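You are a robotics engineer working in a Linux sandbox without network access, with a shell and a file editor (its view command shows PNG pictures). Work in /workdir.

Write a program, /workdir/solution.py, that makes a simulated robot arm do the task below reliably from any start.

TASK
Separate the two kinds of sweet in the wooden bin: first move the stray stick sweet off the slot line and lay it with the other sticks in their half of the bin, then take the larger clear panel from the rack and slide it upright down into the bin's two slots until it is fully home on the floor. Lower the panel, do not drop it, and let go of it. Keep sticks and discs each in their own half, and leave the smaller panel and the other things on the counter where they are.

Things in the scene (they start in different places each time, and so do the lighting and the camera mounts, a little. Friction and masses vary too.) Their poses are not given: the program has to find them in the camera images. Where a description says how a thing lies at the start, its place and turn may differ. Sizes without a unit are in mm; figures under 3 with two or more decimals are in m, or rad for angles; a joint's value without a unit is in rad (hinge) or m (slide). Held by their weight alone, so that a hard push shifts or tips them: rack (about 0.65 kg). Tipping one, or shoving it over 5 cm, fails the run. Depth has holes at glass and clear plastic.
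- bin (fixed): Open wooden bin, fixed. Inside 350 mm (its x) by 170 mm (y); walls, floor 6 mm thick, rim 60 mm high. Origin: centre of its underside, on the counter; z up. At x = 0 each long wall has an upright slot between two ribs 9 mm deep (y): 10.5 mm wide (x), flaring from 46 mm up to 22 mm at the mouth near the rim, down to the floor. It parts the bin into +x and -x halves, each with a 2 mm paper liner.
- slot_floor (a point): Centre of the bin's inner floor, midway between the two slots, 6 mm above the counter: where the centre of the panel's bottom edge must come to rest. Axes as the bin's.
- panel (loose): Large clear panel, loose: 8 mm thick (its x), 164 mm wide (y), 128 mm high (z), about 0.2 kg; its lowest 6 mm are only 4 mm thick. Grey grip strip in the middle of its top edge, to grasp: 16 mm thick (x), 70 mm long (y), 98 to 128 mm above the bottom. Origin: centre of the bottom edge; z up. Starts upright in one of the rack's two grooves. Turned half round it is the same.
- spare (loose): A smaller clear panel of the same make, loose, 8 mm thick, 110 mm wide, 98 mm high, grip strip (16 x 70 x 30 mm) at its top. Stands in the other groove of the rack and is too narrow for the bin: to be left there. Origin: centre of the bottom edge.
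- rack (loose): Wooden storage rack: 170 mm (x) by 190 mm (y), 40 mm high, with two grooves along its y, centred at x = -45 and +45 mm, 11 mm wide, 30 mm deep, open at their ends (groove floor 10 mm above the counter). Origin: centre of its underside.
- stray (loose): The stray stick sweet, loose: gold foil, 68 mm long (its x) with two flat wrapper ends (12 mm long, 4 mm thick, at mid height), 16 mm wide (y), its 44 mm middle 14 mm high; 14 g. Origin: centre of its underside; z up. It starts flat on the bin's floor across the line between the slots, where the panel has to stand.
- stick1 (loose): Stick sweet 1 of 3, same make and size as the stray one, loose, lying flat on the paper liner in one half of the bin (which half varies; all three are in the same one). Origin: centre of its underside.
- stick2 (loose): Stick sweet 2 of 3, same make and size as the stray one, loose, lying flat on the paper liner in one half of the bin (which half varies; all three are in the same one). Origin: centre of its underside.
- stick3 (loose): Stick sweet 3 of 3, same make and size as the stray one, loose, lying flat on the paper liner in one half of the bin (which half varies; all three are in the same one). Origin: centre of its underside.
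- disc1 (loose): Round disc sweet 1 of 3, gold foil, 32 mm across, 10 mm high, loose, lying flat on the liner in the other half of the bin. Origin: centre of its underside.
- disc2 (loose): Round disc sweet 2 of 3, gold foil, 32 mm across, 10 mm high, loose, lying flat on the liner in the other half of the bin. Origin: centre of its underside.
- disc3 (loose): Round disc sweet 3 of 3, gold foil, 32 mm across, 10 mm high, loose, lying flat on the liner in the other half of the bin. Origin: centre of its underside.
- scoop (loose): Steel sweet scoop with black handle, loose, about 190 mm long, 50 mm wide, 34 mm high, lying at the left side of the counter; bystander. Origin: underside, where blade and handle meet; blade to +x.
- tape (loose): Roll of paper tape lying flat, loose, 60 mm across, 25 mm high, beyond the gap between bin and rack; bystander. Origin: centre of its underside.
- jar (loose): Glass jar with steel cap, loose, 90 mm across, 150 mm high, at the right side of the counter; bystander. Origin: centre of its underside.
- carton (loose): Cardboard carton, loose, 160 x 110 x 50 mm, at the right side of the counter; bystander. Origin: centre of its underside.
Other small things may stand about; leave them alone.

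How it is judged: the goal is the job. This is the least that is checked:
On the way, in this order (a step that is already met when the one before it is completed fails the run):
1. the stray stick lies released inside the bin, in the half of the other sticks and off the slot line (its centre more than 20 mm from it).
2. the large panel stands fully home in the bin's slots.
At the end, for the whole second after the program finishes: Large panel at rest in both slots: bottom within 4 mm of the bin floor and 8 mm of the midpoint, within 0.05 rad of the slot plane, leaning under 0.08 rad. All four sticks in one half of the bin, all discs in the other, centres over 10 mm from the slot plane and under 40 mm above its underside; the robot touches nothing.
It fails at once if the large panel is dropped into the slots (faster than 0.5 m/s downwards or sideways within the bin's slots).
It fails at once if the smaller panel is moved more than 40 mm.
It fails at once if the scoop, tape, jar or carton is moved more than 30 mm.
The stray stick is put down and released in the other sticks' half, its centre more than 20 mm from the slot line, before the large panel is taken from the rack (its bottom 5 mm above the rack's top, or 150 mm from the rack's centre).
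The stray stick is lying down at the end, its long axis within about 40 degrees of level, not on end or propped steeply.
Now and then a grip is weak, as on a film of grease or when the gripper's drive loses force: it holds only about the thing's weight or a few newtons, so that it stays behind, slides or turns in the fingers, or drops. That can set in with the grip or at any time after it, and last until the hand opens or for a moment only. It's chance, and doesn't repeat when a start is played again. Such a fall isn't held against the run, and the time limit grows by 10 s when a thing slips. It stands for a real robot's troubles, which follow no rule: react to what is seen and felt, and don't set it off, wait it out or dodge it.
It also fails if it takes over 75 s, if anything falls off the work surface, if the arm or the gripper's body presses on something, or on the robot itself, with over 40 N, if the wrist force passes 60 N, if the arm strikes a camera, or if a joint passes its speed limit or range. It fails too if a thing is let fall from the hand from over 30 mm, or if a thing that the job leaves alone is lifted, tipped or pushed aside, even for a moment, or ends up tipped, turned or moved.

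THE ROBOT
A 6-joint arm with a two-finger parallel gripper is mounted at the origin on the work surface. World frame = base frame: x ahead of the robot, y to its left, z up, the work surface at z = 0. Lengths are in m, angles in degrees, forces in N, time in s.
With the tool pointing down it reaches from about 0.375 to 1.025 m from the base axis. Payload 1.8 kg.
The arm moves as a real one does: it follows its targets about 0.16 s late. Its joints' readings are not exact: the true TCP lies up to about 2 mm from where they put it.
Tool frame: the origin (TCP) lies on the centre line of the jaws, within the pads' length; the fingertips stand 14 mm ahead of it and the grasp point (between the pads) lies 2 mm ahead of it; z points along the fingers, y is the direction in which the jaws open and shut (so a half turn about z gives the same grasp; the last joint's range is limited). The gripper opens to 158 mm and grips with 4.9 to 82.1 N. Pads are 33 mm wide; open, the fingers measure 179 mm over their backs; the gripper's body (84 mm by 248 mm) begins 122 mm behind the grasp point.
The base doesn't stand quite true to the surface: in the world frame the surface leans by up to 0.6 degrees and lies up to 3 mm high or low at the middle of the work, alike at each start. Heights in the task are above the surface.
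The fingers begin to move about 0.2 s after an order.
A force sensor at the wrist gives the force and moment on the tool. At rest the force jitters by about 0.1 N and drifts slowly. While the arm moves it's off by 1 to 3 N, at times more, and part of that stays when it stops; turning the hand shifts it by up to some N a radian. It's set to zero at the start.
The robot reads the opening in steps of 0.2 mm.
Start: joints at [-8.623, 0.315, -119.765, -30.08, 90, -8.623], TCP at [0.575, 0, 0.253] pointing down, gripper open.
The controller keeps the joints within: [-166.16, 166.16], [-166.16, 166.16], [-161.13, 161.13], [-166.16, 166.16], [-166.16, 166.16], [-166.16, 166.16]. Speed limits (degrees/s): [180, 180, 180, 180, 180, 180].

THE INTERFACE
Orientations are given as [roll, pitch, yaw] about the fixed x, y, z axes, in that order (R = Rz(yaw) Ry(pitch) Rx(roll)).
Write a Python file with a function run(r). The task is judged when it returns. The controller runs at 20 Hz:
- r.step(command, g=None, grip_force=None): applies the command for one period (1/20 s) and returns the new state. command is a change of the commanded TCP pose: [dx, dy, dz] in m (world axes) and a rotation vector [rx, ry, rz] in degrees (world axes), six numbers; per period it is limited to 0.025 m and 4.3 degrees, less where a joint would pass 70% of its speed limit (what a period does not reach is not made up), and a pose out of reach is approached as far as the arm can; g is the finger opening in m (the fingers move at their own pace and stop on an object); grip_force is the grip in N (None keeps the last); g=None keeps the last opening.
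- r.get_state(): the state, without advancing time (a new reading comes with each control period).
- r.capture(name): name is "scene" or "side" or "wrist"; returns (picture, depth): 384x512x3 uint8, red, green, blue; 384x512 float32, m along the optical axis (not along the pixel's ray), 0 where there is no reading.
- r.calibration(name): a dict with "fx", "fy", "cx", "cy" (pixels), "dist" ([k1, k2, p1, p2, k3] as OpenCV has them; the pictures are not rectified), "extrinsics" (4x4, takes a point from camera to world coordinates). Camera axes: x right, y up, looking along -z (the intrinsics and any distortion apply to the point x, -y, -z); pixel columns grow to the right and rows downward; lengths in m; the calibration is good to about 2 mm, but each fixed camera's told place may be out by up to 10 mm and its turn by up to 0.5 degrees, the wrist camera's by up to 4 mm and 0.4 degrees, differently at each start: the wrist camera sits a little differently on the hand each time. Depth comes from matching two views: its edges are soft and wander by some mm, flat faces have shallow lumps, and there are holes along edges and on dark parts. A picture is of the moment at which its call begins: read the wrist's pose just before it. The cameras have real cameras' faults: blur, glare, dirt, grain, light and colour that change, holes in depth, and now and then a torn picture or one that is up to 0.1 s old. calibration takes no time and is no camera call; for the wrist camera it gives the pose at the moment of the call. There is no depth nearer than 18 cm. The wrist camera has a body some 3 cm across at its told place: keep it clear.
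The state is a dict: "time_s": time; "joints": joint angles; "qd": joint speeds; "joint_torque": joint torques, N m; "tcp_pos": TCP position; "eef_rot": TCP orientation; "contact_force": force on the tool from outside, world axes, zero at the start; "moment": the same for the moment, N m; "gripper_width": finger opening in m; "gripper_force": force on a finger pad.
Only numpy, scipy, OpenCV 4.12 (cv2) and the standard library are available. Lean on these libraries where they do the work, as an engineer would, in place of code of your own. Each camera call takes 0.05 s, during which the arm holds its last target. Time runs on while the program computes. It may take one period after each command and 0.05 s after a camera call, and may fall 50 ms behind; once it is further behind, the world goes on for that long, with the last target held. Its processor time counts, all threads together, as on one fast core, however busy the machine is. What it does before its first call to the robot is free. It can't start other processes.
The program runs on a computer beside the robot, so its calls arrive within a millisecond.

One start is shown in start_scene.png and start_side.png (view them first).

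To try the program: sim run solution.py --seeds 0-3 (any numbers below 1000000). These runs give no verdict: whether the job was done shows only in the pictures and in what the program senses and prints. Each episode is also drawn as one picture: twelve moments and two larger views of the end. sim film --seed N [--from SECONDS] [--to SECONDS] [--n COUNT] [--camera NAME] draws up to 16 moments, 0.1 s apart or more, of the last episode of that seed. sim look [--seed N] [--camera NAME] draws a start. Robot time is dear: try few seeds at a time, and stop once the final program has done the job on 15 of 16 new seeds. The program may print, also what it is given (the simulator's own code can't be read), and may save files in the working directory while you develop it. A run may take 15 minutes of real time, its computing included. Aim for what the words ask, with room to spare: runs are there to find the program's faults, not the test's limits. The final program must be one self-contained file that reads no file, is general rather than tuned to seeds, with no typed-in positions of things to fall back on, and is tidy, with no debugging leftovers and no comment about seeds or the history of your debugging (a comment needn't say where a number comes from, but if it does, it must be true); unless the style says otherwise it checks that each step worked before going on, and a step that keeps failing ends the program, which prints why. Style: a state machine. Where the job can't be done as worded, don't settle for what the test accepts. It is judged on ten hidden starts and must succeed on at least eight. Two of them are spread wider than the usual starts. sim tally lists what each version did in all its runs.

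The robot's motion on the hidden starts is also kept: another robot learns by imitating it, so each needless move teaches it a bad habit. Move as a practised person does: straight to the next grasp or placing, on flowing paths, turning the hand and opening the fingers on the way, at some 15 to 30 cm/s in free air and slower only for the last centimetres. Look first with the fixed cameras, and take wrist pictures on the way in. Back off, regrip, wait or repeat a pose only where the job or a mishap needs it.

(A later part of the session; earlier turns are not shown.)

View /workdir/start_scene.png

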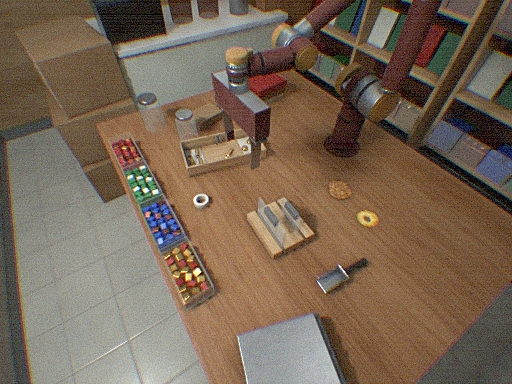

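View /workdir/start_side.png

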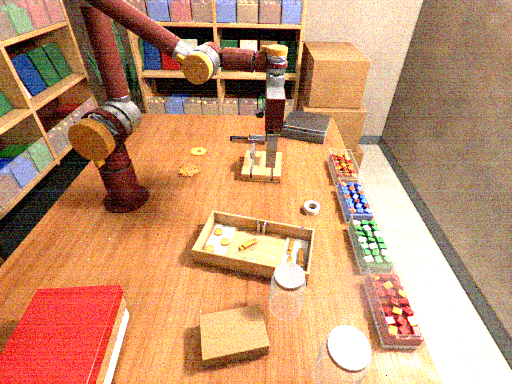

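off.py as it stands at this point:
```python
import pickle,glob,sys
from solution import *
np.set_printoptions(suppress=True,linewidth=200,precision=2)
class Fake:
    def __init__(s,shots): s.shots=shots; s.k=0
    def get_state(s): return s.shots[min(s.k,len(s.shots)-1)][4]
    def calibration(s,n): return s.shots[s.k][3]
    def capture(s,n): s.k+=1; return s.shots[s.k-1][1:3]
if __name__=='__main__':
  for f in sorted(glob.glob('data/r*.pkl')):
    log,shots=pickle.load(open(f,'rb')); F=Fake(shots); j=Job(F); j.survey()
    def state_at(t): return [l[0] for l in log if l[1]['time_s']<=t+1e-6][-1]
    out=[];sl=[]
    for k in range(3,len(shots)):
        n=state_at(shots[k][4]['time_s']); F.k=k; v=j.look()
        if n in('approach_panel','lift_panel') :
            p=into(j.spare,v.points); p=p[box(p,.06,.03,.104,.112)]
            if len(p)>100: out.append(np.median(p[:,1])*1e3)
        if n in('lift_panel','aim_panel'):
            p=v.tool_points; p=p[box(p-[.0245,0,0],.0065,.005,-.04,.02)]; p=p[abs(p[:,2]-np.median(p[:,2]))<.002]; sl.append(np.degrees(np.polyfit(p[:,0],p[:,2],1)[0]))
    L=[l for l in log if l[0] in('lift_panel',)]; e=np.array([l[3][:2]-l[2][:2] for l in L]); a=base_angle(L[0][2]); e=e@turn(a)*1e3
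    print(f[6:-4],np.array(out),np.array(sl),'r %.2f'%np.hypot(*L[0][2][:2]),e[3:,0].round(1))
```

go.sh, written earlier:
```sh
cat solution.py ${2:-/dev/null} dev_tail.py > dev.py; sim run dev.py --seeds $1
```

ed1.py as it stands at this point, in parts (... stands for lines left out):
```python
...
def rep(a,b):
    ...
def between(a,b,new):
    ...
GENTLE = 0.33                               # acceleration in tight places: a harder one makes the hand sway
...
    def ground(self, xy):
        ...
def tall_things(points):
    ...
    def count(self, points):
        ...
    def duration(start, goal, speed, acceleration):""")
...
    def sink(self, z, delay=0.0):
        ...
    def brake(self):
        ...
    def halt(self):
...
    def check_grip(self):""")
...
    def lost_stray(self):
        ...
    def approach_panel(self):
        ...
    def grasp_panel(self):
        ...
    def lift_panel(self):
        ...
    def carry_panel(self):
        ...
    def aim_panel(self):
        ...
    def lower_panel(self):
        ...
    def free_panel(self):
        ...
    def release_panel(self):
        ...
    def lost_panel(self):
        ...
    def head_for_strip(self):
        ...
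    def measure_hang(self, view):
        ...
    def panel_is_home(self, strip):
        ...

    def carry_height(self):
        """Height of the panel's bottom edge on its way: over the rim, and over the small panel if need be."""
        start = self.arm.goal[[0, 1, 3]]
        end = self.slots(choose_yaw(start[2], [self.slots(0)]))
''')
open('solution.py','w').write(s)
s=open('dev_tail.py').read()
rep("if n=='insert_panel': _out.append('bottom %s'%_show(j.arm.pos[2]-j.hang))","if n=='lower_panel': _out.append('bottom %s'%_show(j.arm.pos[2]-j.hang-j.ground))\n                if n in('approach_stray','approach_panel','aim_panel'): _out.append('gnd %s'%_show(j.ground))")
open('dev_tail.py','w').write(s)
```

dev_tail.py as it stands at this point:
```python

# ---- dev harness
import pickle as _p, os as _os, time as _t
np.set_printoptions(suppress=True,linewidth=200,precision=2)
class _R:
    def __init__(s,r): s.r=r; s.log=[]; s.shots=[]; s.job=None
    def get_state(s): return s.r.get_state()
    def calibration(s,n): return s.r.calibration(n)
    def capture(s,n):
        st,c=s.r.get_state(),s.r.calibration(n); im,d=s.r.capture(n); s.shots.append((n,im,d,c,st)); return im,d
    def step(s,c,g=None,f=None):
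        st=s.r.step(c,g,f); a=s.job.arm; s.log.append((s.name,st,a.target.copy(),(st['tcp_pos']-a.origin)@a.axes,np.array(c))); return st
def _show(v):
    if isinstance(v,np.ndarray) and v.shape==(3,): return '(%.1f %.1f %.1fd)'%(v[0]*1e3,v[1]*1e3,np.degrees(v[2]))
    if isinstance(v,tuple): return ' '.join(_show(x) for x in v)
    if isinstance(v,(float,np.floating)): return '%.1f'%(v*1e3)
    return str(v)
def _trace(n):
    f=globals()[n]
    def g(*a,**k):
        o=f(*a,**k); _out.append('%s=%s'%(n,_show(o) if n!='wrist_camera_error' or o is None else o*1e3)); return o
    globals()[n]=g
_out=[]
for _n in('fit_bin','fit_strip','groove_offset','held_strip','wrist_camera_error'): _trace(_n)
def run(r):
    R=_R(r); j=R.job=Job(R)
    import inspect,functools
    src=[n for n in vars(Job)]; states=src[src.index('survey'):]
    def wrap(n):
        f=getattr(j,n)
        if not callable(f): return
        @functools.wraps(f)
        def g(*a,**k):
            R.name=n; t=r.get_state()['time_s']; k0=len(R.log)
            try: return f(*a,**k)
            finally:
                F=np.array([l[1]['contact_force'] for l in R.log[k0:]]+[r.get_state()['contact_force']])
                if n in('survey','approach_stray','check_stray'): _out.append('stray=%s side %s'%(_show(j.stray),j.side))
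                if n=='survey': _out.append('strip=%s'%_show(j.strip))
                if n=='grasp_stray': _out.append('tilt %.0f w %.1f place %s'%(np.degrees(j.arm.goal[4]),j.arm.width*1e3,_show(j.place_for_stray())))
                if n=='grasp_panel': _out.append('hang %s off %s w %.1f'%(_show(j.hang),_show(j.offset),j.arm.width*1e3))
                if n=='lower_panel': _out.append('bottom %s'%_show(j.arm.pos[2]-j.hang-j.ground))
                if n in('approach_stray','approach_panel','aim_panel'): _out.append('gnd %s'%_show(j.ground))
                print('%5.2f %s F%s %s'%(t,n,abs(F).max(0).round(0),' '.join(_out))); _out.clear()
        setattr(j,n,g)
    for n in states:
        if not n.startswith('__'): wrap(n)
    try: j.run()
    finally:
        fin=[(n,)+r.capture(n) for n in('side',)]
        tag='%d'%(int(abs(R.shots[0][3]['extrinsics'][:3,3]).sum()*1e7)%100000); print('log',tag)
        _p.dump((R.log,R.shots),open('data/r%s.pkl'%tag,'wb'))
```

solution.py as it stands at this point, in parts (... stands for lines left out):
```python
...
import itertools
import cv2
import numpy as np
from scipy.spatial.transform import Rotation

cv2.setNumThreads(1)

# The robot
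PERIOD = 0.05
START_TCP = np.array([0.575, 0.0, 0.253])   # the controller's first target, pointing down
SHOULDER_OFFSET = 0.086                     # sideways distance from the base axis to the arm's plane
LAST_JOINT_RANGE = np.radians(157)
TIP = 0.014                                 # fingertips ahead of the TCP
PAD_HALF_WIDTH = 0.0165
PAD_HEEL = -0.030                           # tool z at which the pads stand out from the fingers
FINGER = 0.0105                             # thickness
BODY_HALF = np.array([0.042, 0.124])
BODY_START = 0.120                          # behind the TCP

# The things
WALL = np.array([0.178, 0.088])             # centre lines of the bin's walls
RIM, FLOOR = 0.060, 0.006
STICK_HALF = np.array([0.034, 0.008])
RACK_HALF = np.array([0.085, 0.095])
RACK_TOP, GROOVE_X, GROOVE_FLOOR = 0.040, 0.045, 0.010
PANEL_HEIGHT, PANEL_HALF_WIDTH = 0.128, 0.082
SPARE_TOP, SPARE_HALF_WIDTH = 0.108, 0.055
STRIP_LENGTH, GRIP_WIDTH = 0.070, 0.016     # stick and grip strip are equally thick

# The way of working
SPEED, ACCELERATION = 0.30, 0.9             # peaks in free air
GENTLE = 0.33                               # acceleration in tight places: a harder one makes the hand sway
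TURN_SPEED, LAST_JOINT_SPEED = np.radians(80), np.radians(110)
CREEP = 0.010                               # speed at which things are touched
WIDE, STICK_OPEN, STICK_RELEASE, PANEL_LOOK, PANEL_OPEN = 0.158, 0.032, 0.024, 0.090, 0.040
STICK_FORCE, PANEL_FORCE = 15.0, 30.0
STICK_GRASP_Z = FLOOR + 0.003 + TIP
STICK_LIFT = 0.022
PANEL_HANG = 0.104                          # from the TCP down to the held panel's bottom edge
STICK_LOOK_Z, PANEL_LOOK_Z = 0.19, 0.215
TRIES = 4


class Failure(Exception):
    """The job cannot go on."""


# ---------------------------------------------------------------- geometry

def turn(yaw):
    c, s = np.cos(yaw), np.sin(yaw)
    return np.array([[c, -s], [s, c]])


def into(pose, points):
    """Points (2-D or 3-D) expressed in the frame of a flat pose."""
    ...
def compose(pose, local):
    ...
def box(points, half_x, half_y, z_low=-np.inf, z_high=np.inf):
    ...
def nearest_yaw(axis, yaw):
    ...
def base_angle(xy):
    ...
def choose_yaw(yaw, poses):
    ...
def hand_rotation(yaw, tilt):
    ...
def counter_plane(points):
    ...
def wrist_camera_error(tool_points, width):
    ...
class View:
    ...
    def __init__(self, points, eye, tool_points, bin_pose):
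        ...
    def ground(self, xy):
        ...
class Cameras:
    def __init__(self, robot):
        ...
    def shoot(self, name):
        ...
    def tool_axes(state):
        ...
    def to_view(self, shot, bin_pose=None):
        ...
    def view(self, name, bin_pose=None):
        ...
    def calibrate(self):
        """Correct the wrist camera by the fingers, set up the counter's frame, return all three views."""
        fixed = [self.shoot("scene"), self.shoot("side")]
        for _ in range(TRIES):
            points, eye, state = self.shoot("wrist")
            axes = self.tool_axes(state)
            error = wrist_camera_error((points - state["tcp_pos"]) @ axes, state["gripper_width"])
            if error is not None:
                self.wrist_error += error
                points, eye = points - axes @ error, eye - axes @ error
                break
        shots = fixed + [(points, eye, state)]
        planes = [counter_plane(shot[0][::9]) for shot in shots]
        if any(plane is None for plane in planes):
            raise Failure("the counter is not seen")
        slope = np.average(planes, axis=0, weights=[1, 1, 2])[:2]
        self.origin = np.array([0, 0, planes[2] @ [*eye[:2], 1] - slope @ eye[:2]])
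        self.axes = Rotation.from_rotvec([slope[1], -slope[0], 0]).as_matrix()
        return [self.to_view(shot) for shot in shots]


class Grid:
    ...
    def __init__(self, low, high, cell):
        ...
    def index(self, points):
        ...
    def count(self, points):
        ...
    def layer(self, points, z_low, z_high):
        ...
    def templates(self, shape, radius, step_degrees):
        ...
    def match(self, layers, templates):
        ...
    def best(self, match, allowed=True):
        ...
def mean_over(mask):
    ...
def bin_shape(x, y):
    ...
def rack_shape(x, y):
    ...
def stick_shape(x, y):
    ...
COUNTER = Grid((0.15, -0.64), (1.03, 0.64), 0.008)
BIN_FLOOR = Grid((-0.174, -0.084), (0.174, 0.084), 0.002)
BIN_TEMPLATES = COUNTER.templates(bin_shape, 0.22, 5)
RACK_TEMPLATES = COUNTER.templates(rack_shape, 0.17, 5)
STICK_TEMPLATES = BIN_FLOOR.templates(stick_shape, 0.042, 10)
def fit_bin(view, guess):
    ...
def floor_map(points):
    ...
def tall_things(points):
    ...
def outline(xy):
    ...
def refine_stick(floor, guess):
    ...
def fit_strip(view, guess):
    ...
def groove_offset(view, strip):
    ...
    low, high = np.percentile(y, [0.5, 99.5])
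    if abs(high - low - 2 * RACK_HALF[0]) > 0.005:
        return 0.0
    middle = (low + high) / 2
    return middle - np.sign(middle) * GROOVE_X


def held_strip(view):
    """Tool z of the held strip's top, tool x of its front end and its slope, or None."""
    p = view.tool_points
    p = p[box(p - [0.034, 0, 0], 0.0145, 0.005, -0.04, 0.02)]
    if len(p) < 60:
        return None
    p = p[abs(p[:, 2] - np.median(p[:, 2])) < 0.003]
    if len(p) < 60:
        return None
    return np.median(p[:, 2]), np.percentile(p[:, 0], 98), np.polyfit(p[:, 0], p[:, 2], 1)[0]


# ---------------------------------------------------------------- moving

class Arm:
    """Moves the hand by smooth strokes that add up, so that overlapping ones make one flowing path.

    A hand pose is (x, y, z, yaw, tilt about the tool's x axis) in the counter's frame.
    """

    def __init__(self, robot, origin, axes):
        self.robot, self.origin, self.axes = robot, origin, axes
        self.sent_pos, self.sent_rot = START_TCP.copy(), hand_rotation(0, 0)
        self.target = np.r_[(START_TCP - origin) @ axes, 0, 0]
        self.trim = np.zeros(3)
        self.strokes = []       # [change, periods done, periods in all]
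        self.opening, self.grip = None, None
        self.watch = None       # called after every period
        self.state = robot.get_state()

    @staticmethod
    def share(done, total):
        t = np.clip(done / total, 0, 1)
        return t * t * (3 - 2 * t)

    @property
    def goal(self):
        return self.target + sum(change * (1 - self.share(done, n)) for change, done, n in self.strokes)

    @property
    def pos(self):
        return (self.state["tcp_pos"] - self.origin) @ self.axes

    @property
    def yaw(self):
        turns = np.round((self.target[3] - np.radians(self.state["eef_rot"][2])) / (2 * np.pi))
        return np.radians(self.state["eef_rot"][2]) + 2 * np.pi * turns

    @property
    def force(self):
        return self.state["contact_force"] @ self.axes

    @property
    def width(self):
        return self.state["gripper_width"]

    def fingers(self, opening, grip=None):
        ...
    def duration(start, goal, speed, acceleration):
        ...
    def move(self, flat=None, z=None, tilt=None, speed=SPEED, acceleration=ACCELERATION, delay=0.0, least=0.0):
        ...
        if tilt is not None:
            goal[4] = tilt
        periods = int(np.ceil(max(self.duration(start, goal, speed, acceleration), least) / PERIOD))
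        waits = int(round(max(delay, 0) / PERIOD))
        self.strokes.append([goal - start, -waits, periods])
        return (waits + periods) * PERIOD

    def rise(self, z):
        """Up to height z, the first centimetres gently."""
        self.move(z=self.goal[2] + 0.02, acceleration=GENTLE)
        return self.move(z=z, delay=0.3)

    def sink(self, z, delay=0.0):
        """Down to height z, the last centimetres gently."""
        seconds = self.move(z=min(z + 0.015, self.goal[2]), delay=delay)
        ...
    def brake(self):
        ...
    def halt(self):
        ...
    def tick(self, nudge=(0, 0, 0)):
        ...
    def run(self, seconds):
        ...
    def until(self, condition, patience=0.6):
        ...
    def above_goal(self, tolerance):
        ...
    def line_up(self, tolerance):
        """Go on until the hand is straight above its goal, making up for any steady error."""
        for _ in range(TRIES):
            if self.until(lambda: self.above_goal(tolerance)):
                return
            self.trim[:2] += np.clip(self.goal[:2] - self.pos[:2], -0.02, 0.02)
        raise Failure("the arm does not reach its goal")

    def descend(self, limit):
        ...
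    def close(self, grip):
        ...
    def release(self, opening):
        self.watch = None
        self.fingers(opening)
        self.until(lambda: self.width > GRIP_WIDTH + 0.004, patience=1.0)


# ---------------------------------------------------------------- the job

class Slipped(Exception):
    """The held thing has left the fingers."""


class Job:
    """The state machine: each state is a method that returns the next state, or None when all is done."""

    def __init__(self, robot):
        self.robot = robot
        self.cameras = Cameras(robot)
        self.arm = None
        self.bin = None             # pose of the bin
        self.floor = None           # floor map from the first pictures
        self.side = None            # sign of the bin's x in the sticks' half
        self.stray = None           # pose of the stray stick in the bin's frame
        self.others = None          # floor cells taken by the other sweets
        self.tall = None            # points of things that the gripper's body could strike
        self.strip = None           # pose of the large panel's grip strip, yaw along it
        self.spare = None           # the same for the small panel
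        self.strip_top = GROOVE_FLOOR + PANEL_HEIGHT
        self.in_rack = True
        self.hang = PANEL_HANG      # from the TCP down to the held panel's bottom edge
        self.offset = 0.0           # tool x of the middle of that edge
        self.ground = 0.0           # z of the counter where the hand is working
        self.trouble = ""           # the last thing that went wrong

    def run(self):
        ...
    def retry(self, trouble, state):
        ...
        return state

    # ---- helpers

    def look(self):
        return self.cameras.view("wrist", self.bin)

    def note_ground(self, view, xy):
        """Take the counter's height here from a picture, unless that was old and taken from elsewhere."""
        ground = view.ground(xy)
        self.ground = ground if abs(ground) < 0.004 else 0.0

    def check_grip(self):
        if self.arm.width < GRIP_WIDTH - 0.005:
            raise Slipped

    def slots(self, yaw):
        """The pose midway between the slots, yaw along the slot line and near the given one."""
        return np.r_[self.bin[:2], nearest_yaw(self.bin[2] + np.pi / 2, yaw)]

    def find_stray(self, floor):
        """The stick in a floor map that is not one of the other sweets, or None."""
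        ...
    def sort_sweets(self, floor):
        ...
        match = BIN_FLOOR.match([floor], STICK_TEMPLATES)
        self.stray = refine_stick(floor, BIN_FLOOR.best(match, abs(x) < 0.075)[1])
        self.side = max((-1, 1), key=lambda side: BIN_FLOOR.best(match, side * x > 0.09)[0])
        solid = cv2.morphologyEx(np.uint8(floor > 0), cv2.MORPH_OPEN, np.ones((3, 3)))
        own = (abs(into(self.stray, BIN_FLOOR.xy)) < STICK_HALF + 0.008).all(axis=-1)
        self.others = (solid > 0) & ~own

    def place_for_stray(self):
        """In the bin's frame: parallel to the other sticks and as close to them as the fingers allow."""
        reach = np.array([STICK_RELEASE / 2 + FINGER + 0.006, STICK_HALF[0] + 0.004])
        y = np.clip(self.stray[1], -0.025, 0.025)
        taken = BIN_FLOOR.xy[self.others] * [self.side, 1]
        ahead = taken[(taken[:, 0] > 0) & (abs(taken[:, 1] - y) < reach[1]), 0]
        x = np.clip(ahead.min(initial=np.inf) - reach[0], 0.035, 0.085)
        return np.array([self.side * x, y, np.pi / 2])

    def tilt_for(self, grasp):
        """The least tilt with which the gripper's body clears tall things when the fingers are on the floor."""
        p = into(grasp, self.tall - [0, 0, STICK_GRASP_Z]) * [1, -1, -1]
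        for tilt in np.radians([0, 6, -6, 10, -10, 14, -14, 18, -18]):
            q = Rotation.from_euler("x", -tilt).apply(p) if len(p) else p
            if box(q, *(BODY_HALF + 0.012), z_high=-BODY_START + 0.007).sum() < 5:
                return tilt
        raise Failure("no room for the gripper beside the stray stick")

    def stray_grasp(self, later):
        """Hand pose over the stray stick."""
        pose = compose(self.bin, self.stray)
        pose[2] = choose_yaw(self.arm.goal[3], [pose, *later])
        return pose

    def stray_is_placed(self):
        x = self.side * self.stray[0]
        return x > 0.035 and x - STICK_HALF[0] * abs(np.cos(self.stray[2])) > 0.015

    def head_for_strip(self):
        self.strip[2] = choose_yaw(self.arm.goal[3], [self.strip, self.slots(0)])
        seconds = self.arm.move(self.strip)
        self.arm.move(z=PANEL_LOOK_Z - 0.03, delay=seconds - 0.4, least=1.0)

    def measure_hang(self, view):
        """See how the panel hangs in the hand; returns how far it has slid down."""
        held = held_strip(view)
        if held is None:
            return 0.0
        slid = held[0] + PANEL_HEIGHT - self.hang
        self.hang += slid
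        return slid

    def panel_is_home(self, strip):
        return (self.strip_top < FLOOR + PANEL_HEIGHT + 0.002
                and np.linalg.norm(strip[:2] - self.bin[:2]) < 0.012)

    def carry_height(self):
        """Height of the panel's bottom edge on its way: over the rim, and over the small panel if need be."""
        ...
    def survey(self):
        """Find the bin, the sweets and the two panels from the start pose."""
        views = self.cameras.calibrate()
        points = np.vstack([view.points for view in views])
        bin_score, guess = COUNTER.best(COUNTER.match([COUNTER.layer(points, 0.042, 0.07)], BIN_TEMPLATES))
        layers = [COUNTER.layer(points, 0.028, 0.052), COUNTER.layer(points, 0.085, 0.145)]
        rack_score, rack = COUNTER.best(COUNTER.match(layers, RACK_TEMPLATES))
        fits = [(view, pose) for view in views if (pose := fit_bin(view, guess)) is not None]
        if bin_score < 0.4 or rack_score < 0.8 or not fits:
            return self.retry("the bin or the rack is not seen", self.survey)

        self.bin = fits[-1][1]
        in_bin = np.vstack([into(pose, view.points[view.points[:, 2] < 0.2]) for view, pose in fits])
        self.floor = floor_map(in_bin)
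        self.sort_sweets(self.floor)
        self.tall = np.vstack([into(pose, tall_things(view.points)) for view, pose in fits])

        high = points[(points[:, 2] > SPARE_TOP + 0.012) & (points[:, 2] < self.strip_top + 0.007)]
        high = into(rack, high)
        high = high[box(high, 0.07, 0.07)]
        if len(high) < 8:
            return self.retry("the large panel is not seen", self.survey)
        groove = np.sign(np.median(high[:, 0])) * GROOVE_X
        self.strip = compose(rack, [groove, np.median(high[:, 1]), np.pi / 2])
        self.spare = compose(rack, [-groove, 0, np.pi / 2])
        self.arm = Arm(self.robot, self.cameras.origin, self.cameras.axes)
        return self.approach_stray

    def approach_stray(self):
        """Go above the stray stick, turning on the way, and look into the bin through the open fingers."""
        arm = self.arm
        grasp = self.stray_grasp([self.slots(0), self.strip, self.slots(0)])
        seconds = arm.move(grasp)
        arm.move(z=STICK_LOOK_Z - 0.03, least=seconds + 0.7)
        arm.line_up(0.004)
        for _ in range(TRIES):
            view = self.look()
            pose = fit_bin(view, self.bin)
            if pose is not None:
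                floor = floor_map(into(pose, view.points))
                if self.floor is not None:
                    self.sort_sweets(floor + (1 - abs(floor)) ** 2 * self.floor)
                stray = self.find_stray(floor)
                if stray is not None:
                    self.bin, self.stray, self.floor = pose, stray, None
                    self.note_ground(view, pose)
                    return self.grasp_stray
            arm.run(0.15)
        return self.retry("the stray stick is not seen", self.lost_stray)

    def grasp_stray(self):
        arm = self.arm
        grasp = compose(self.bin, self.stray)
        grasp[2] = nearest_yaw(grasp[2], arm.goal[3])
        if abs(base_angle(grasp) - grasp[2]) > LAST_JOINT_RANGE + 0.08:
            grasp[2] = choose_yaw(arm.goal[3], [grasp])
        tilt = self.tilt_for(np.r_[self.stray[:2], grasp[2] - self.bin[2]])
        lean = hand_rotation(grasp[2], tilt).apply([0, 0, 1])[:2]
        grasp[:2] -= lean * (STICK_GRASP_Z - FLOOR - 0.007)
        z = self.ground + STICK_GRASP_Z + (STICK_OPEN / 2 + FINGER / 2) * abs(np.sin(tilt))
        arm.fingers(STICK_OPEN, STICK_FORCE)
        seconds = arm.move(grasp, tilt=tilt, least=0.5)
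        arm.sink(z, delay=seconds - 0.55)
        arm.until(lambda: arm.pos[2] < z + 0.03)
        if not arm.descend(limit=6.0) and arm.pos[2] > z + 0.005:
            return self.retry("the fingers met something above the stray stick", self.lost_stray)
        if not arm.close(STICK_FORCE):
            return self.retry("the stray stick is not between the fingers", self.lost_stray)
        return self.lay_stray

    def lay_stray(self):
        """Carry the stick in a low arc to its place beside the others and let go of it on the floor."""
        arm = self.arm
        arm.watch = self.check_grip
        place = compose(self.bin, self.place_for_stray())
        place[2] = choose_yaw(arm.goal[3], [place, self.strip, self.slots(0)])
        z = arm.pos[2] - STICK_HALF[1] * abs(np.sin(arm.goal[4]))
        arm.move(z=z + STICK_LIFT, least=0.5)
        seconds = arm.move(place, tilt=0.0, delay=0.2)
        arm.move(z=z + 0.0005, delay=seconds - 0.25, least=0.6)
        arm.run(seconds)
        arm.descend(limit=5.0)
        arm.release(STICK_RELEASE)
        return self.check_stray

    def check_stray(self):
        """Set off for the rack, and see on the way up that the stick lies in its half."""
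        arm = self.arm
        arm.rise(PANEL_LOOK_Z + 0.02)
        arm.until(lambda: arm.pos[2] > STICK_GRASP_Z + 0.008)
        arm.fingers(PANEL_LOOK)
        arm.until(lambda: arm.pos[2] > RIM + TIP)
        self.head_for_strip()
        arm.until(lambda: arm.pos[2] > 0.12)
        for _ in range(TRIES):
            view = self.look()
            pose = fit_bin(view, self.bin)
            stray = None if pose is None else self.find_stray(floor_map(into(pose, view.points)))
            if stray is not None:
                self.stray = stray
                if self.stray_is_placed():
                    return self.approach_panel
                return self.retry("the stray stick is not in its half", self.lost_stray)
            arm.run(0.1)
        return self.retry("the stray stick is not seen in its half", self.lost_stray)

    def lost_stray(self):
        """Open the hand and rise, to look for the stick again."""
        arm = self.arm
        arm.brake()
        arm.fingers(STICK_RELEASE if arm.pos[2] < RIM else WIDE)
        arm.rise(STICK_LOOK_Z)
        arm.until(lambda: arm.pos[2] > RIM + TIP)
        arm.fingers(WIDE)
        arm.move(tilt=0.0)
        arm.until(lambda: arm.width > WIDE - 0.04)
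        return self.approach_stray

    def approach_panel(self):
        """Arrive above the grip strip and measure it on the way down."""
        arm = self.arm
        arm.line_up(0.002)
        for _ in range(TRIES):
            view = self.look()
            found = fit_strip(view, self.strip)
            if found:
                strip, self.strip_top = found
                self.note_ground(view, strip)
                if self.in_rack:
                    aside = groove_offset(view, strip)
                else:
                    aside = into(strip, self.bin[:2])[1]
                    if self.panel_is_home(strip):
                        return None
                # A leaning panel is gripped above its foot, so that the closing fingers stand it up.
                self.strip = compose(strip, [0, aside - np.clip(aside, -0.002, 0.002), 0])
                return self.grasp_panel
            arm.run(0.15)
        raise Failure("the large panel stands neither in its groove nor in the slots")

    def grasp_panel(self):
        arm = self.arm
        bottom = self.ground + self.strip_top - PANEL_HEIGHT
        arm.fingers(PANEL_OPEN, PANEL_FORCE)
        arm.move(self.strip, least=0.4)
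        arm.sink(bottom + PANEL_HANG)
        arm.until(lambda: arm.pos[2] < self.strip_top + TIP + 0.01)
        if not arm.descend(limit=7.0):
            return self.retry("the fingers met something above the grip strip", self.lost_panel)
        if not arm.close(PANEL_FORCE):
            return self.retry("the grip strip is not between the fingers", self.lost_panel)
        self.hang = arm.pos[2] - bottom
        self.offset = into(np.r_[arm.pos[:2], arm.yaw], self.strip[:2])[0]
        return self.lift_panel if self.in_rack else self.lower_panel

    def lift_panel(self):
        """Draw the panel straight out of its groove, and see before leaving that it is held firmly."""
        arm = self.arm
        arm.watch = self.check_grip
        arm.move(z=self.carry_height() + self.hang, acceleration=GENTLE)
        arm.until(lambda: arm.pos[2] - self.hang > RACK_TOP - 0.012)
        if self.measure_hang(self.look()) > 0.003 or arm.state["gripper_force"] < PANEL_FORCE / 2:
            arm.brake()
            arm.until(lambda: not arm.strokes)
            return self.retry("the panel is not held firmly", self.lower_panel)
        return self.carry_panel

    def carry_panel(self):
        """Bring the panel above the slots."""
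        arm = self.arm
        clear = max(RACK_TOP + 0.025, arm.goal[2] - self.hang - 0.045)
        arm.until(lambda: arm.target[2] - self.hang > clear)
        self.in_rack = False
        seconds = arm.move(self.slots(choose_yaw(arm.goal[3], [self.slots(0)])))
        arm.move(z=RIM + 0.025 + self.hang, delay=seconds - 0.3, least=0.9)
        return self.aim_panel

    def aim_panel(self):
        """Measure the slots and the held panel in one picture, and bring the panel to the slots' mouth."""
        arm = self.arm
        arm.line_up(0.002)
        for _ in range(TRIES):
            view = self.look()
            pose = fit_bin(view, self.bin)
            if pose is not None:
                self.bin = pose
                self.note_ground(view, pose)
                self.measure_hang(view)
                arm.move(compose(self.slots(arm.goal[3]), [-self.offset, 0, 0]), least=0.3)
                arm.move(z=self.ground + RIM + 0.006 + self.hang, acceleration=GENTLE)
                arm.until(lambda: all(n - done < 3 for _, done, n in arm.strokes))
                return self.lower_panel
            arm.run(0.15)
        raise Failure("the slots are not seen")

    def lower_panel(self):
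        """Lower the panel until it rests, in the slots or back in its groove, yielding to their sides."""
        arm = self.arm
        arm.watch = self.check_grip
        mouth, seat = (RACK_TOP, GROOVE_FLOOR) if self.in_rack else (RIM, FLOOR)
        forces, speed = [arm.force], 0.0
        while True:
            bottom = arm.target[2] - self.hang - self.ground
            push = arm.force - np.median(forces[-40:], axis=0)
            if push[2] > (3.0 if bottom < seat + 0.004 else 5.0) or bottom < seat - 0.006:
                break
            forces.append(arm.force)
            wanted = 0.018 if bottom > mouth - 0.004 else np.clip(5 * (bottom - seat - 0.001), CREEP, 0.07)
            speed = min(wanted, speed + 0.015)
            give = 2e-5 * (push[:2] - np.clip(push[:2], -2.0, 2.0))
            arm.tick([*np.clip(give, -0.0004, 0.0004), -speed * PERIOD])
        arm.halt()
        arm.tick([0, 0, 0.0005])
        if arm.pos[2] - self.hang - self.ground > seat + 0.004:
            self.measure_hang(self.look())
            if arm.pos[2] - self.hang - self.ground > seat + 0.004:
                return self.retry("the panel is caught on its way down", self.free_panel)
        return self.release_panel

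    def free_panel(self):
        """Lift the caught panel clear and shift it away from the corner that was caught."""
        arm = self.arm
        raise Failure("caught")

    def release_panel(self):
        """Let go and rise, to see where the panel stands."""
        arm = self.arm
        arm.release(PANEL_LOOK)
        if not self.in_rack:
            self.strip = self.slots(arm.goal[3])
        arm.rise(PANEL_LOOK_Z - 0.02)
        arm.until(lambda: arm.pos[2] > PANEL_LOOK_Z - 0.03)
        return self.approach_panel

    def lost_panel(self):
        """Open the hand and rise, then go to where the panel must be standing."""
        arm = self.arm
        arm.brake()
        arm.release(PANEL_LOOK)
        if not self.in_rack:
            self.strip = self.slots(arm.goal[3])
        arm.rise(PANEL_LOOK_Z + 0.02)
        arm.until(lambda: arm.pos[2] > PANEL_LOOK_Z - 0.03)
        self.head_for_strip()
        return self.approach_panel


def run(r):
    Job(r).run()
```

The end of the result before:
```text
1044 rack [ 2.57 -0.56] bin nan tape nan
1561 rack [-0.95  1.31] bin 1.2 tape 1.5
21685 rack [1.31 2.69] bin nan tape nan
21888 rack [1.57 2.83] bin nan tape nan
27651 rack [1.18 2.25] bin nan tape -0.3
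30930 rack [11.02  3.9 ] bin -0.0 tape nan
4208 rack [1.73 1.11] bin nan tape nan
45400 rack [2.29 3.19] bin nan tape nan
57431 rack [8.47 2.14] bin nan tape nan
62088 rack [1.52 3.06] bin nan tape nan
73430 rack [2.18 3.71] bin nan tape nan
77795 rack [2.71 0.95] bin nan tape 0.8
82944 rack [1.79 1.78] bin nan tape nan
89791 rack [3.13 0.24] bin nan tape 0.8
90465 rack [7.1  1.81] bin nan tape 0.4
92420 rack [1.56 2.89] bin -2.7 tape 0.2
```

```bash
cd /workdir; cat > ed2.py <<'E'
s=open('solution.py').read()
def rep(a,b):
    global s
    assert s.count(a)==1,(s.count(a),a); s=s.replace(a,b)
def between(a,b,new):
    global s
    i=s.index(a); j=s.index(b,i); s=s[:i]+new+s[j:]
rep("LAST_JOINT_RANGE = np.radians(157)\n","""LAST_JOINT_RANGE = np.radians(157)
LEAST_REACH = 0.385
SWAY = 0.003                                # towards the base, for a moment, when the hand starts upwards
SENSOR_BACK = 0.227                         # moments are read about a point this far behind the TCP
""")
rep("STICK_FORCE, PANEL_FORCE = 15.0, 30.0","STICK_FORCE, PANEL_FORCE, SQUEEZE_FORCE = 15.0, 30.0, 75.0")
rep("STICK_LOOK_Z, PANEL_LOOK_Z = 0.19, 0.215","STICK_LOOK_Z, PANEL_LOOK_Z = 0.21, 0.215")
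rep("TRIES = 4\n","TRIES = 5\n")
rep('''class Failure(Exception):
    """The job cannot go on."""
''','''class Failure(Exception):
    """The job cannot go on."""


class Slipped(Exception):
    """The held thing has left the fingers."""
''')
rep('''class Slipped(Exception):
    """The held thing has left the fingers."""


class Job''','class Job')
between('def held_strip(view):','\n\n# ------','''def held_strip(view):
    """Tool z of the held strip's top and tool x of its middle, from the end ahead of the fingers; or None."""
    p = view.tool_points
    p = p[box(p - [0.034, 0, 0], 0.0145, 0.005, -0.04, 0.02)]
    if len(p) < 60:
        return None
    top = np.median(p[:, 2])
    x = p[abs(p[:, 2] - top) < 0.003, 0]
    if len(x) < 60:
        return None
    return top, np.percentile(x, 98) + 0.001 - STRIP_LENGTH / 2
''')
rep('''    def rise(self, z):
        """Up to height z, the first centimetres gently."""
''','''    def counter_sway(self):
        """Lean outwards for a moment, so that a hand that starts upwards now goes straight up."""
        angle = base_angle(self.target)
        lean = SWAY * np.array([np.cos(angle), np.sin(angle), 0, 0, 0])
        self.strokes += [[lean, -2, 4], [-lean, -6, 9]]

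    def rise(self, z):
        """Up to height z, the first centimetres gently."""
        self.counter_sway()
''')
rep('''    @property
    def width(self):''','''    @property
    def wrench(self):
        return np.r_[self.force, self.state["moment"] @ self.axes]

    @property
    def width(self):''')
rep("        self.offset = 0.0           # tool x of the middle of that edge\n","""        self.offsets = []           # readings of the tool x of the held panel's middle
        self.weakened = False       # whether the force on the pads has dipped since the panel was gripped
        self.catch = None           # force and moment with which the panel was last stopped
""")
between("    def note_ground(self","    def slots(self",'''    def look_at_bin(self, tolerance):
        """A wrist picture in which the bin stands where it was last seen, so is neither old nor torn."""
        for _ in range(2 * TRIES):
            view = self.look()
            pose = fit_bin(view, self.bin)
            if pose is not None:
                shift = np.linalg.norm(pose[:2] - self.bin[:2])
                self.bin = pose
                if shift < tolerance and self.note_ground(view, pose):
                    return view
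            self.arm.run(0.1)
        raise Failure("the bin is not seen from the wrist")

    def note_ground(self, view, xy):
        """Take the counter's height here from a picture; False if it is too far off to be true."""
        ground = view.ground(xy)
        resting = not self.arm.strokes and abs(self.arm.pos[2] - self.arm.target[2]) < 0.001
        if abs(ground) > 0.003 and not resting:
            return False
        self.ground = ground
        return True

    def watch_stick(self):
        if self.arm.width < GRIP_WIDTH - 0.005:
            raise Slipped

    def watch_panel(self):
        self.watch_stick()
        if self.grip_is_weak():
            self.weakened = True
            self.arm.fingers(0.0, SQUEEZE_FORCE)

    def grip_is_weak(self):
        return self.arm.state["gripper_force"] < 0.85 * PANEL_FORCE

''')
between("    def place_for_stray(self):","    def stray_grasp",'''    def place_for_stray(self):
        """In the bin's frame: parallel to the other sticks and as close to them as the hand can go."""
        room = np.array([STICK_RELEASE / 2 + FINGER + 0.006, STICK_HALF[0] + 0.004])
        taken = BIN_FLOOR.xy[self.others] * [self.side, 1]
        taken = taken[taken[:, 0] > 0]
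        spots = itertools.product(np.arange(0.04, 0.081, 0.002), np.arange(-0.025, 0.026, 0.005))
        for x, y in sorted(spots, key=lambda spot: 0.3 * abs(spot[1] - self.stray[1]) - spot[0]):
            place = np.array([self.side * x, y, np.pi / 2])
            blocked = (taken[:, 0] < x + room[0]) & (abs(taken[:, 1] - y) < room[1])
            if (not blocked.any() and np.hypot(*compose(self.bin, place)[:2]) > LEAST_REACH
                    and self.body_is_clear(place, 0.0)):
                return place
        return np.array([self.side * 0.04, 0, np.pi / 2])

    def body_is_clear(self, grasp, tilt):
        """Whether the gripper's body clears all tall things at a grasp on the floor, in the bin's frame."""
        p = (self.tall - [*grasp[:2], STICK_GRASP_Z]) @ hand_rotation(grasp[2], tilt).as_matrix()
        return box(p, *(BODY_HALF + 0.012), z_high=0.007 - BODY_START).sum() < 5

    def tilt_for(self, grasp):
        for tilt in np.radians([0, 6, -6, 10, -10, 14, -14, 18, -18]):
            if self.body_is_clear(grasp, tilt):
                return tilt
        raise Failure("no room for the gripper beside the stray stick")

''')
between("    def stray_grasp(self","    def head_for_strip",'''    def stray_is_placed(self):
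        x = self.side * self.stray[0]
        return (x > max(0.03, self.side * self.place_for_stray()[0] - 0.02)
                and x - STICK_HALF[0] * abs(np.cos(self.stray[2])) > 0.015)

''')
rep("""        slid = held[0] + PANEL_HEIGHT - self.hang
        self.hang += slid
""","""        slid = held[0] + PANEL_HEIGHT - self.hang
        self.hang += slid
        self.offsets.append(held[1])
""")
rep("    def panel_is_home(","""    def panel_bottom(self):
        \"\"\"Height of the held panel's bottom edge above the counter.\"\"\"
        return self.arm.pos[2] - self.hang - self.ground

    def panel_is_home(""")
between("        grasp = self.stray_grasp(","    def grasp_stray",'''        grasp = compose(self.bin, self.stray)
        grasp[2] = choose_yaw(arm.goal[3], [grasp, self.slots(0), self.strip, self.slots(0)])
        seconds = arm.move(grasp)
        arm.move(z=STICK_LOOK_Z - 0.03, least=seconds + 0.7)
        arm.line_up(0.004)
        for _ in range(TRIES):
            view = self.look_at_bin(tolerance=0.0035)
            floor = floor_map(into(self.bin, view.points))
            if self.floor is not None:
                self.sort_sweets(floor + (1 - abs(floor)) ** 2 * self.floor)
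            stray = self.find_stray(floor)
            if stray is not None:
                untouched, self.stray, self.floor = self.floor is not None, stray, None
                if untouched or not self.stray_is_placed():
                    return self.grasp_stray
                self.head_for_strip()
                return self.approach_panel
            arm.run(0.15)
        raise Failure("the stray stick is not seen in the bin")

''')
rep("""        arm.sink(z, delay=seconds - 0.55)
""","""        crowded = (np.linalg.norm(self.tall[:, :2] - self.stray[:2], axis=1) < 0.11).any()
        arm.sink(z, delay=max(seconds - 0.55, 0.4 if crowded else 0.0))
""")
rep("""        arm.watch = self.check_grip
        place =""","""        arm.watch = self.watch_stick
        place =""")
rep("""        arm.until(lambda: arm.pos[2] > RIM + TIP)
        arm.fingers(WIDE)
        arm.move(tilt=0.0)
        arm.until(lambda: arm.width > WIDE - 0.04)
""","""        arm.until(lambda: arm.pos[2] > 0.13)
        arm.fingers(WIDE)
        arm.move(tilt=0.0)
        arm.until(lambda: arm.width > WIDE / 2)
""")
rep("""        arm.fingers(STICK_RELEASE if arm.pos[2] < RIM else WIDE)
""","""        arm.fingers(max(arm.width, STICK_RELEASE))
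""")
rep("""        self.strip[2] = choose_yaw(self.arm.goal[3], [self.strip, self.slots(0)])
        seconds = self.arm.move(self.strip)
        self.arm.move(z=PANEL_LOOK_Z - 0.03, delay=seconds - 0.4, least=1.0)
""","""        arm = self.arm
        self.strip[2] = choose_yaw(arm.goal[3], [self.strip, self.slots(0)])
        arm.fingers(PANEL_LOOK)
        seconds = arm.move(self.strip)
        arm.move(z=PANEL_LOOK_Z - 0.03, delay=seconds - 0.4, least=1.0)
""")
rep("""        for _ in range(TRIES):
            view = self.look()
            found = fit_strip(view, self.strip)
            if found:
                strip, self.strip_top = found
                self.note_ground(view, strip)
""","""        for _ in range(2 * TRIES):
            view = self.look()
            found = fit_strip(view, self.strip)
            if found and self.note_ground(view, self.strip):
                strip, self.strip_top = found
""")
rep("""                return self.grasp_panel
            arm.run(0.15)
""","""                return self.grasp_panel
            arm.run(0.1)
""")
rep("""        self.offset = into(np.r_[arm.pos[:2], arm.yaw], self.strip[:2])[0]
""","""        self.offsets = [into(np.r_[arm.pos[:2], arm.yaw], self.strip[:2])[0]]
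        self.weakened = False
        arm.watch = self.watch_panel
""")
between("        arm.watch = self.check_grip\n        arm.move(z=self.carry","    def carry_panel",'''        arm.counter_sway()
        arm.move(z=self.carry_height() + self.hang, acceleration=GENTLE)
        arm.until(lambda: self.panel_bottom() > RACK_TOP - 0.012)
        slid = self.measure_hang(self.look())
        # A short slide is harmless if it came with a dip in the grip force, and that is over.
        if self.grip_is_weak() or slid > (0.015 if self.weakened else 0.003):
            arm.brake()
            arm.run(0.4)
            return self.retry("the panel is not held firmly", self.lower_panel)
        if slid > 0.003:
            arm.move(z=arm.goal[2] + slid)
        return self.carry_panel

''')
between("        arm.line_up(0.002)\n        for _ in range(TRIES):\n            view = self.look()\n            pose = fit_bin(view, self.bin)\n            if pose is not None:\n                self.bin = pose\n                self.note","    def release_panel",'''        arm.line_up(0.002)
        self.measure_hang(self.look_at_bin(tolerance=0.002))
        arm.move(compose(self.slots(arm.goal[3]), [-np.median(self.offsets), 0, 0]), least=0.3)
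        arm.move(z=self.ground + RIM + 0.006 + self.hang, acceleration=GENTLE)
        arm.until(lambda: all(n - done < 3 for _, done, n in arm.strokes))
        return self.lower_panel

    def lower_panel(self):
        """Lower the panel until it rests, in the slots or back in its groove, yielding to their sides."""
        arm = self.arm
        entered, seat = (RACK_TOP - 0.010, GROOVE_FLOOR) if self.in_rack else (RIM - 0.004, FLOOR)
        wrenches, speed = [arm.wrench], 0.0
        while True:
            bottom = arm.target[2] - self.hang - self.ground
            self.catch = arm.wrench - np.median(wrenches[-40:], axis=0)
            if self.catch[2] > (3.0 if bottom < seat + 0.004 else 4.5) or bottom < seat - 0.006:
                break
            wrenches.append(arm.wrench)
            wanted = 0.018 if bottom > entered else np.clip(5 * (bottom - seat - 0.001), CREEP, 0.06)
            speed = min(wanted, speed + 0.015)
            give = 2e-5 * (self.catch[:2] - np.clip(self.catch[:2], -2.0, 2.0))
            arm.tick([*np.clip(give, -0.0004, 0.0004), -speed * PERIOD])
        arm.halt()
        arm.tick([0, 0, 0.0005])
        if self.panel_bottom() > seat + 0.007:
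            self.measure_hang(self.look())
            if self.panel_bottom() > seat + 0.007:
                return self.retry("the panel is caught on its way down", self.free_panel)
        return self.release_panel

    def free_panel(self):
        """Ease the caught panel up and shift it: towards its groove, or away from the corner that caught."""
        arm = self.arm
        hand = arm.goal[[0, 1, 3]]
        arm.move(z=arm.goal[2] + 0.006, least=0.4)
        arm.run(0.3)
        if self.in_rack:
            shift = [0, groove_offset(self.look(), hand), 0]
        else:
            force = self.catch[:3]
            moment = self.catch[3:] - np.cross([0, 0, -SENSOR_BACK - self.hang], force)
            lever = np.array([-moment[1], moment[0]]) @ turn(hand[2]) / force[2]
            shift = [-0.003 * np.sign(lever[0]), 0, 0]
        arm.run(arm.move(compose(hand, shift), least=0.3) + 0.2)
        return self.lower_panel

''')
between('''        """Open the hand and rise, then go to where''',"\n\ndef run(r)",'''        """Open the hand and rise, to look for the panel in the groove or the slots below."""
        arm = self.arm
        to_rack, to_bin = (np.linalg.norm(arm.pos[:2] - pose[:2]) for pose in (self.groove, self.bin))
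        arm.brake()
        if min(to_rack, to_bin) > 0.06:
            raise Failure("the panel has fallen over on the way, and cannot be picked up lying flat")
        self.in_rack = to_rack < to_bin
        self.strip = self.groove.copy() if self.in_rack else self.slots(arm.goal[3])
        arm.release(PANEL_LOOK)
        arm.rise(PANEL_LOOK_Z)
        arm.until(lambda: arm.pos[2] > PANEL_LOOK_Z - 0.04)
        self.head_for_strip()
        return self.approach_panel
''')
rep("""        self.spare = None           # the same for the small panel
""","""        self.groove = None          # where that strip was at the start
        self.spare = None           # the same for the small panel
""")
rep("""        self.spare = compose(""","""        self.groove = self.strip.copy()
        self.spare = compose(""")
open('solution.py','w').write(s)
s=open('dev_tail.py').read()
rep("_show(j.offset)","_show(j.offsets[0] if j.offsets else None)")
rep("                if n=='survey': _out","                G=[l[1]['gripper_force'] for l in R.log[k0:]]\n                if n in('lift_panel','carry_panel','aim_panel','lower_panel','lay_stray') and G and min(G[:-4] or [99])<(13 if 'stray' in n else 28): _out.append('DIP '+' '.join('%.0f'%x for x in G))\n                if n=='free_panel': _out.append(str(j.catch)+str(j.arm.goal[:2]*1e3))\n                if n=='survey': _out")
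rep("_p.dump((R.log,R.shots)","_p.dump(fin,open('data/f%s.pkl'%tag,'wb')); _p.dump((R.log,R.shots)")
open('dev_tail.py','w').write(s)
E
python3 ed2.py; grep -n check_grip solution.py
cat > inj1.py <<'E'

# injected faults: aim error along the slot line, forced tilt
_hs=held_strip
_E=float(np.random.default_rng().choice([-.0055,.0055]))
def held_strip(v):
    o=_hs(v); return None if o is None else (o[0],o[1]+_E)
Job.tilt_for=lambda s,g: np.radians(14*np.sign(_E))
E
sh go.sh 16-18 inj1.py | grep -v "printed\|drawn" | cut -c1-220; python3 off.py | head -0
```

```text
seed 16: ran (27.82 s, 0.32 s of it while the program computed)
  peaks (forces smoothed over 0.04 s; joint_speed as a share of its limit): {'wrist_N': 16.54, 'joint_speed': 0.36}
     0.00 survey F[0. 0. 0.] wrist_camera_error=[-1.36 -0.6  -3.7 ] fit_bin=(465.1 -337.4 -4.8d) fit_bin=(468.7 -356.8 -5.0d) fit_bin=(465.7 -348.6 -5.4d) stray=(-2.4 -20.5 -142.3d) side 1 strip=(606.5 114.5 100.0d)
     0.47 approach_stray F[2. 3. 2.] fit_bin=(466.1 -350.4 -5.4d) stray=(-2.6 -19.3 -144.7d) side 1 gnd -0.2
     2.57 grasp_stray F[4. 3. 2.] tilt 14 w 16.1 place (72.0 -20.0 90.0d)
     4.32 lay_stray F[ 2.  2. 11.] 
     6.32 check_stray F[2. 2. 2.] fit_bin=(466.4 -349.9 -5.2d) stray=(74.0 -23.0 89.6d) side 1
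     7.32 approach_panel F[3. 3. 3.] fit_strip=(608.4 117.6 100.8d) 137.8 groove_offset=-0.5 gnd -0.1
     9.77 grasp_panel F[1. 1. 2.] hang 104.0 off -0.2 w 15.9
    12.2 s: the panel is not held firmly
    11.17 lift_panel F[2. 1. 4.] held_strip=-4.6 6.0 DIP 30 30 14 11 11 11 10 11 10 11 11 75 75 75 75 75 75 75 75 75
    12.22 lower_panel F[2. 1. 5.] bottom 13.6
    13.77 release_panel F[3. 1. 5.] 
    14.87 approach_panel F[0. 0. 1.] fit_strip=(608.9 118.2 100.7d) 137.9 groove_offset=-0.0 gnd -0.2
    14.92 grasp_panel F[2. 1. 3.] hang 103.9 off -0.3 w 15.9
    16.37 lift_panel F[2. 1. 4.] held_strip=-23.9 5.4
    16.97 carry_panel F[2. 1. 3.] 
    17.42 aim_panel F[4. 3. 4.] fit_bin=(466.2 -350.1 -5.2d) held_strip=-24.0 5.3 gnd -0.1
    21.4 s: the panel is caught on its way down
    20.52 lower_panel F[ 4. 10. 14.] held_strip=-23.9 5.4 bottom 52.7
    21.42 free_panel F[ 3.  9. 12.] [-4.43  3.07 10.85  0.92  0.8  -0.02][ 466.04 -352.36]
    22.8 s: the panel is caught on its way down
    22.22 lower_panel F[3. 3. 8.] held_strip=-22.5 6.9 bottom 52.1
    22.82 free_panel F[2. 1. 3.] [-1.17  1.94  9.68  0.03  0.33 -0.06][ 466.32 -349.37]
    24.3 s: the panel is caught on its way down
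    23.62 lower_panel F[3. 4. 7.] held_strip=-21.1 7.8 bottom 45.7
    24.32 free_panel F[1. 2. 3.] [-1.7   2.41  5.43  0.33  0.32 -0.01][ 466.59 -346.38]
    25.7 s: the panel is caught on its way down
    25.12 lower_panel F[2. 4. 9.] held_strip=-19.7 8.6 bottom 39.1
    25.67 free_panel F[2. 1. 3.] [-0.71  3.79  6.18  0.63  0.22 -0.04][ 466.86 -343.4 ]
    Stopped: lower_panel keeps failing (the panel is caught on its way down).
    log 72041
seed 17: ran (22.68 s, 0.13 s of it while the program computed)
  peaks (forces smoothed over 0.04 s; joint_speed as a share of its limit): {'wrist_N': 10.63, 'joint_speed': 0.36}
     0.00 survey F[0. 0. 0.] wrist_camera_error=[ 3.35 -0.44 -4.4 ] fit_bin=(562.3 187.8 -4.4d) fit_bin=(547.5 178.7 -4.5d) fit_bin=(556.1 184.6 -4.8d) stray=(-19.9 -22.3 160.4d) side 1 strip=(493.0 -266.4 65.0d)
     0.28 approach_stray F[3. 2. 2.] fit_bin=(555.3 185.6 -4.9d) stray=(-17.3 -24.5 153.0d) side 1 gnd 0.2
     1.58 grasp_stray F[3. 3. 3.] tilt -14 w 16.1 place (76.0 -25.0 90.0d)
     3.28 lay_stray F[ 3.  2. 11.] 
     5.43 check_stray F[2. 1. 2.] fit_bin=(555.7 186.2 -4.8d) stray=(77.0 -24.0 90.0d) side 1
     6.43 approach_panel F[3. 2. 3.] fit_strip=(492.5 -269.6 -113.9d) 137.7 groove_offset=-0.4 gnd -0.8
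     8.73 grasp_panel F[2. 2. 2.] hang 103.9 off -0.1 w 15.9
    10.13 lift_panel F[1. 1. 4.] held_strip=-23.8 -5.4
    10.73 carry_panel F[1. 1. 3.] 
    10.98 aim_panel F[4. 4. 5.] fit_bin=(555.3 186.0 -4.6d) held_strip=-23.9 -5.4 gnd 0.3
    15.0 s: the panel is caught on its way down
    14.08 lower_panel F[2. 3. 7.] held_strip=-24.2 -6.0 bottom 52.6
    14.98 free_panel F[2. 2. 5.] [-0.62  0.33  4.51  0.02  0.29 -0.02][555.12 183.67]
    16.4 s: the panel is caught on its way down
    15.78 lower_panel F[2. 6. 8.] held_strip=-25.5 -6.8 bottom 50.0
    16.43 free_panel F[3. 6. 3.] [-2.2   1.28  6.75  0.09  0.36 -0.06][555.37 186.66]
    17.8 s: the panel is caught on its way down
    17.23 lower_panel F[1. 6. 8.] held_strip=-27.0 -8.0 bottom 47.5
    17.83 free_panel F[3. 5. 4.] [-1.42  1.97  6.66  0.12  0.28  0.03][555.61 189.65]
    19.2 s: the panel is caught on its way down
    18.63 lower_panel F[1. 7. 8.] held_strip=-28.2 -9.0 bottom 44.5
    19.18 free_panel F[3. 5. 4.] [-0.18  3.03  5.06  0.45  0.14  0.04][555.85 192.64]
    20.5 s: the panel is caught on its way down
    19.98 lower_panel F[ 2.  6. 11.] held_strip=-29.5 -10.1 bottom 42.4
    20.53 free_panel F[4. 5. 4.] [0.1  2.29 7.45 0.33 0.17 0.04][556.1  195.62]
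    Stopped: lower_panel keeps failing (the panel is caught on its way down).
    log 34368
seed 18: ran (21.41 s, 0.11 s of it while the program computed)
  peaks (forces smoothed over 0.04 s; joint_speed as a share of its limit): {'wrist_N': 12.6, 'joint_speed': 0.38}
     0.00 survey F[0. 0. 0.] wrist_camera_error=[-1.24  0.51 -4.6 ] fit_bin=(564.3 -113.9 -14.8d) fit_bin=(563.2 -111.3 -14.3d) fit_bin=(565.0 -120.2 -14.5d) stray=(37.3 17.7 47.2d) side -1 strip=(621.8 284.1 85.0d)
     0.26 approach_stray F[2. 2. 2.] fit_bin=(565.3 -120.5 -14.7d) stray=(37.4 18.0 46.0d) side -1 gnd -0.2
     1.36 grasp_stray F[2. 2. 3.] tilt 14 w 15.9 place (-72.0 20.0 90.0d)
     3.06 lay_stray F[ 4.  2. 13.] 
     4.81 check_stray F[2. 3. 3.] fit_bin=(564.1 -121.3 -14.8d) stray=(-68.0 20.0 90.0d) side -1
     5.81 approach_panel F[3. 2. 3.] fit_strip=(619.0 289.1 86.1d) 137.3 groove_offset=-0.7 gnd -1.0
     7.81 grasp_panel F[2. 2. 3.] hang 104.0 off -0.1 w 15.9
     9.21 lift_panel F[2. 1. 4.] held_strip=-23.7 5.3
     9.86 carry_panel F[2. 1. 2.] 
    10.06 aim_panel F[3. 3. 5.] fit_bin=(565.0 -121.0 -14.4d) held_strip=-23.8 5.2 gnd -0.1
    13.8 s: the panel is caught on its way down
    12.81 lower_panel F[ 3.  8. 13.] held_strip=-23.2 5.8 bottom 50.4
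    13.76 free_panel F[4. 5. 5.] [-2.08  2.93 10.67  0.33  1.07 -0.25][ 564.5  -123.13]
    15.1 s: the panel is caught on its way down
    14.56 lower_panel F[3. 5. 9.] held_strip=-21.6 7.1 bottom 49.0
    15.11 free_panel F[1. 2. 4.] [-1.28  3.45  7.23  0.53  0.59 -0.14][ 565.25 -120.21]
    16.6 s: the panel is caught on its way down
    15.91 lower_panel F[4. 6. 9.] held_strip=-20.1 8.2 bottom 41.7
    16.56 free_panel F[2. 1. 4.] [-0.73  6.08  8.37  0.83  0.6  -0.2 ][ 565.99 -117.31]
    17.9 s: the panel is caught on its way down
    17.36 lower_panel F[3. 6. 8.] held_strip=-19.0 8.6 bottom 35.7
    17.91 free_panel F[2. 2. 3.] [-0.6   3.86  6.44  0.35  0.12 -0.01][ 566.74 -114.4 ]
    19.3 s: the panel is caught on its way down
    18.71 lower_panel F[3. 6. 7.] held_strip=-18.0 9.3 bottom 30.1
    19.26 free_panel F[2. 2. 3.] [0.16 3.21 6.35 0.36 0.19 0.06][ 567.49 -111.5 ]
    Stopped: lower_panel keeps failing (the panel is caught on its way down).
    log 45706
3 run
Exception ignored on flushing sys.stdout:
BrokenPipeError: [Errno 32] Broken pipe
```

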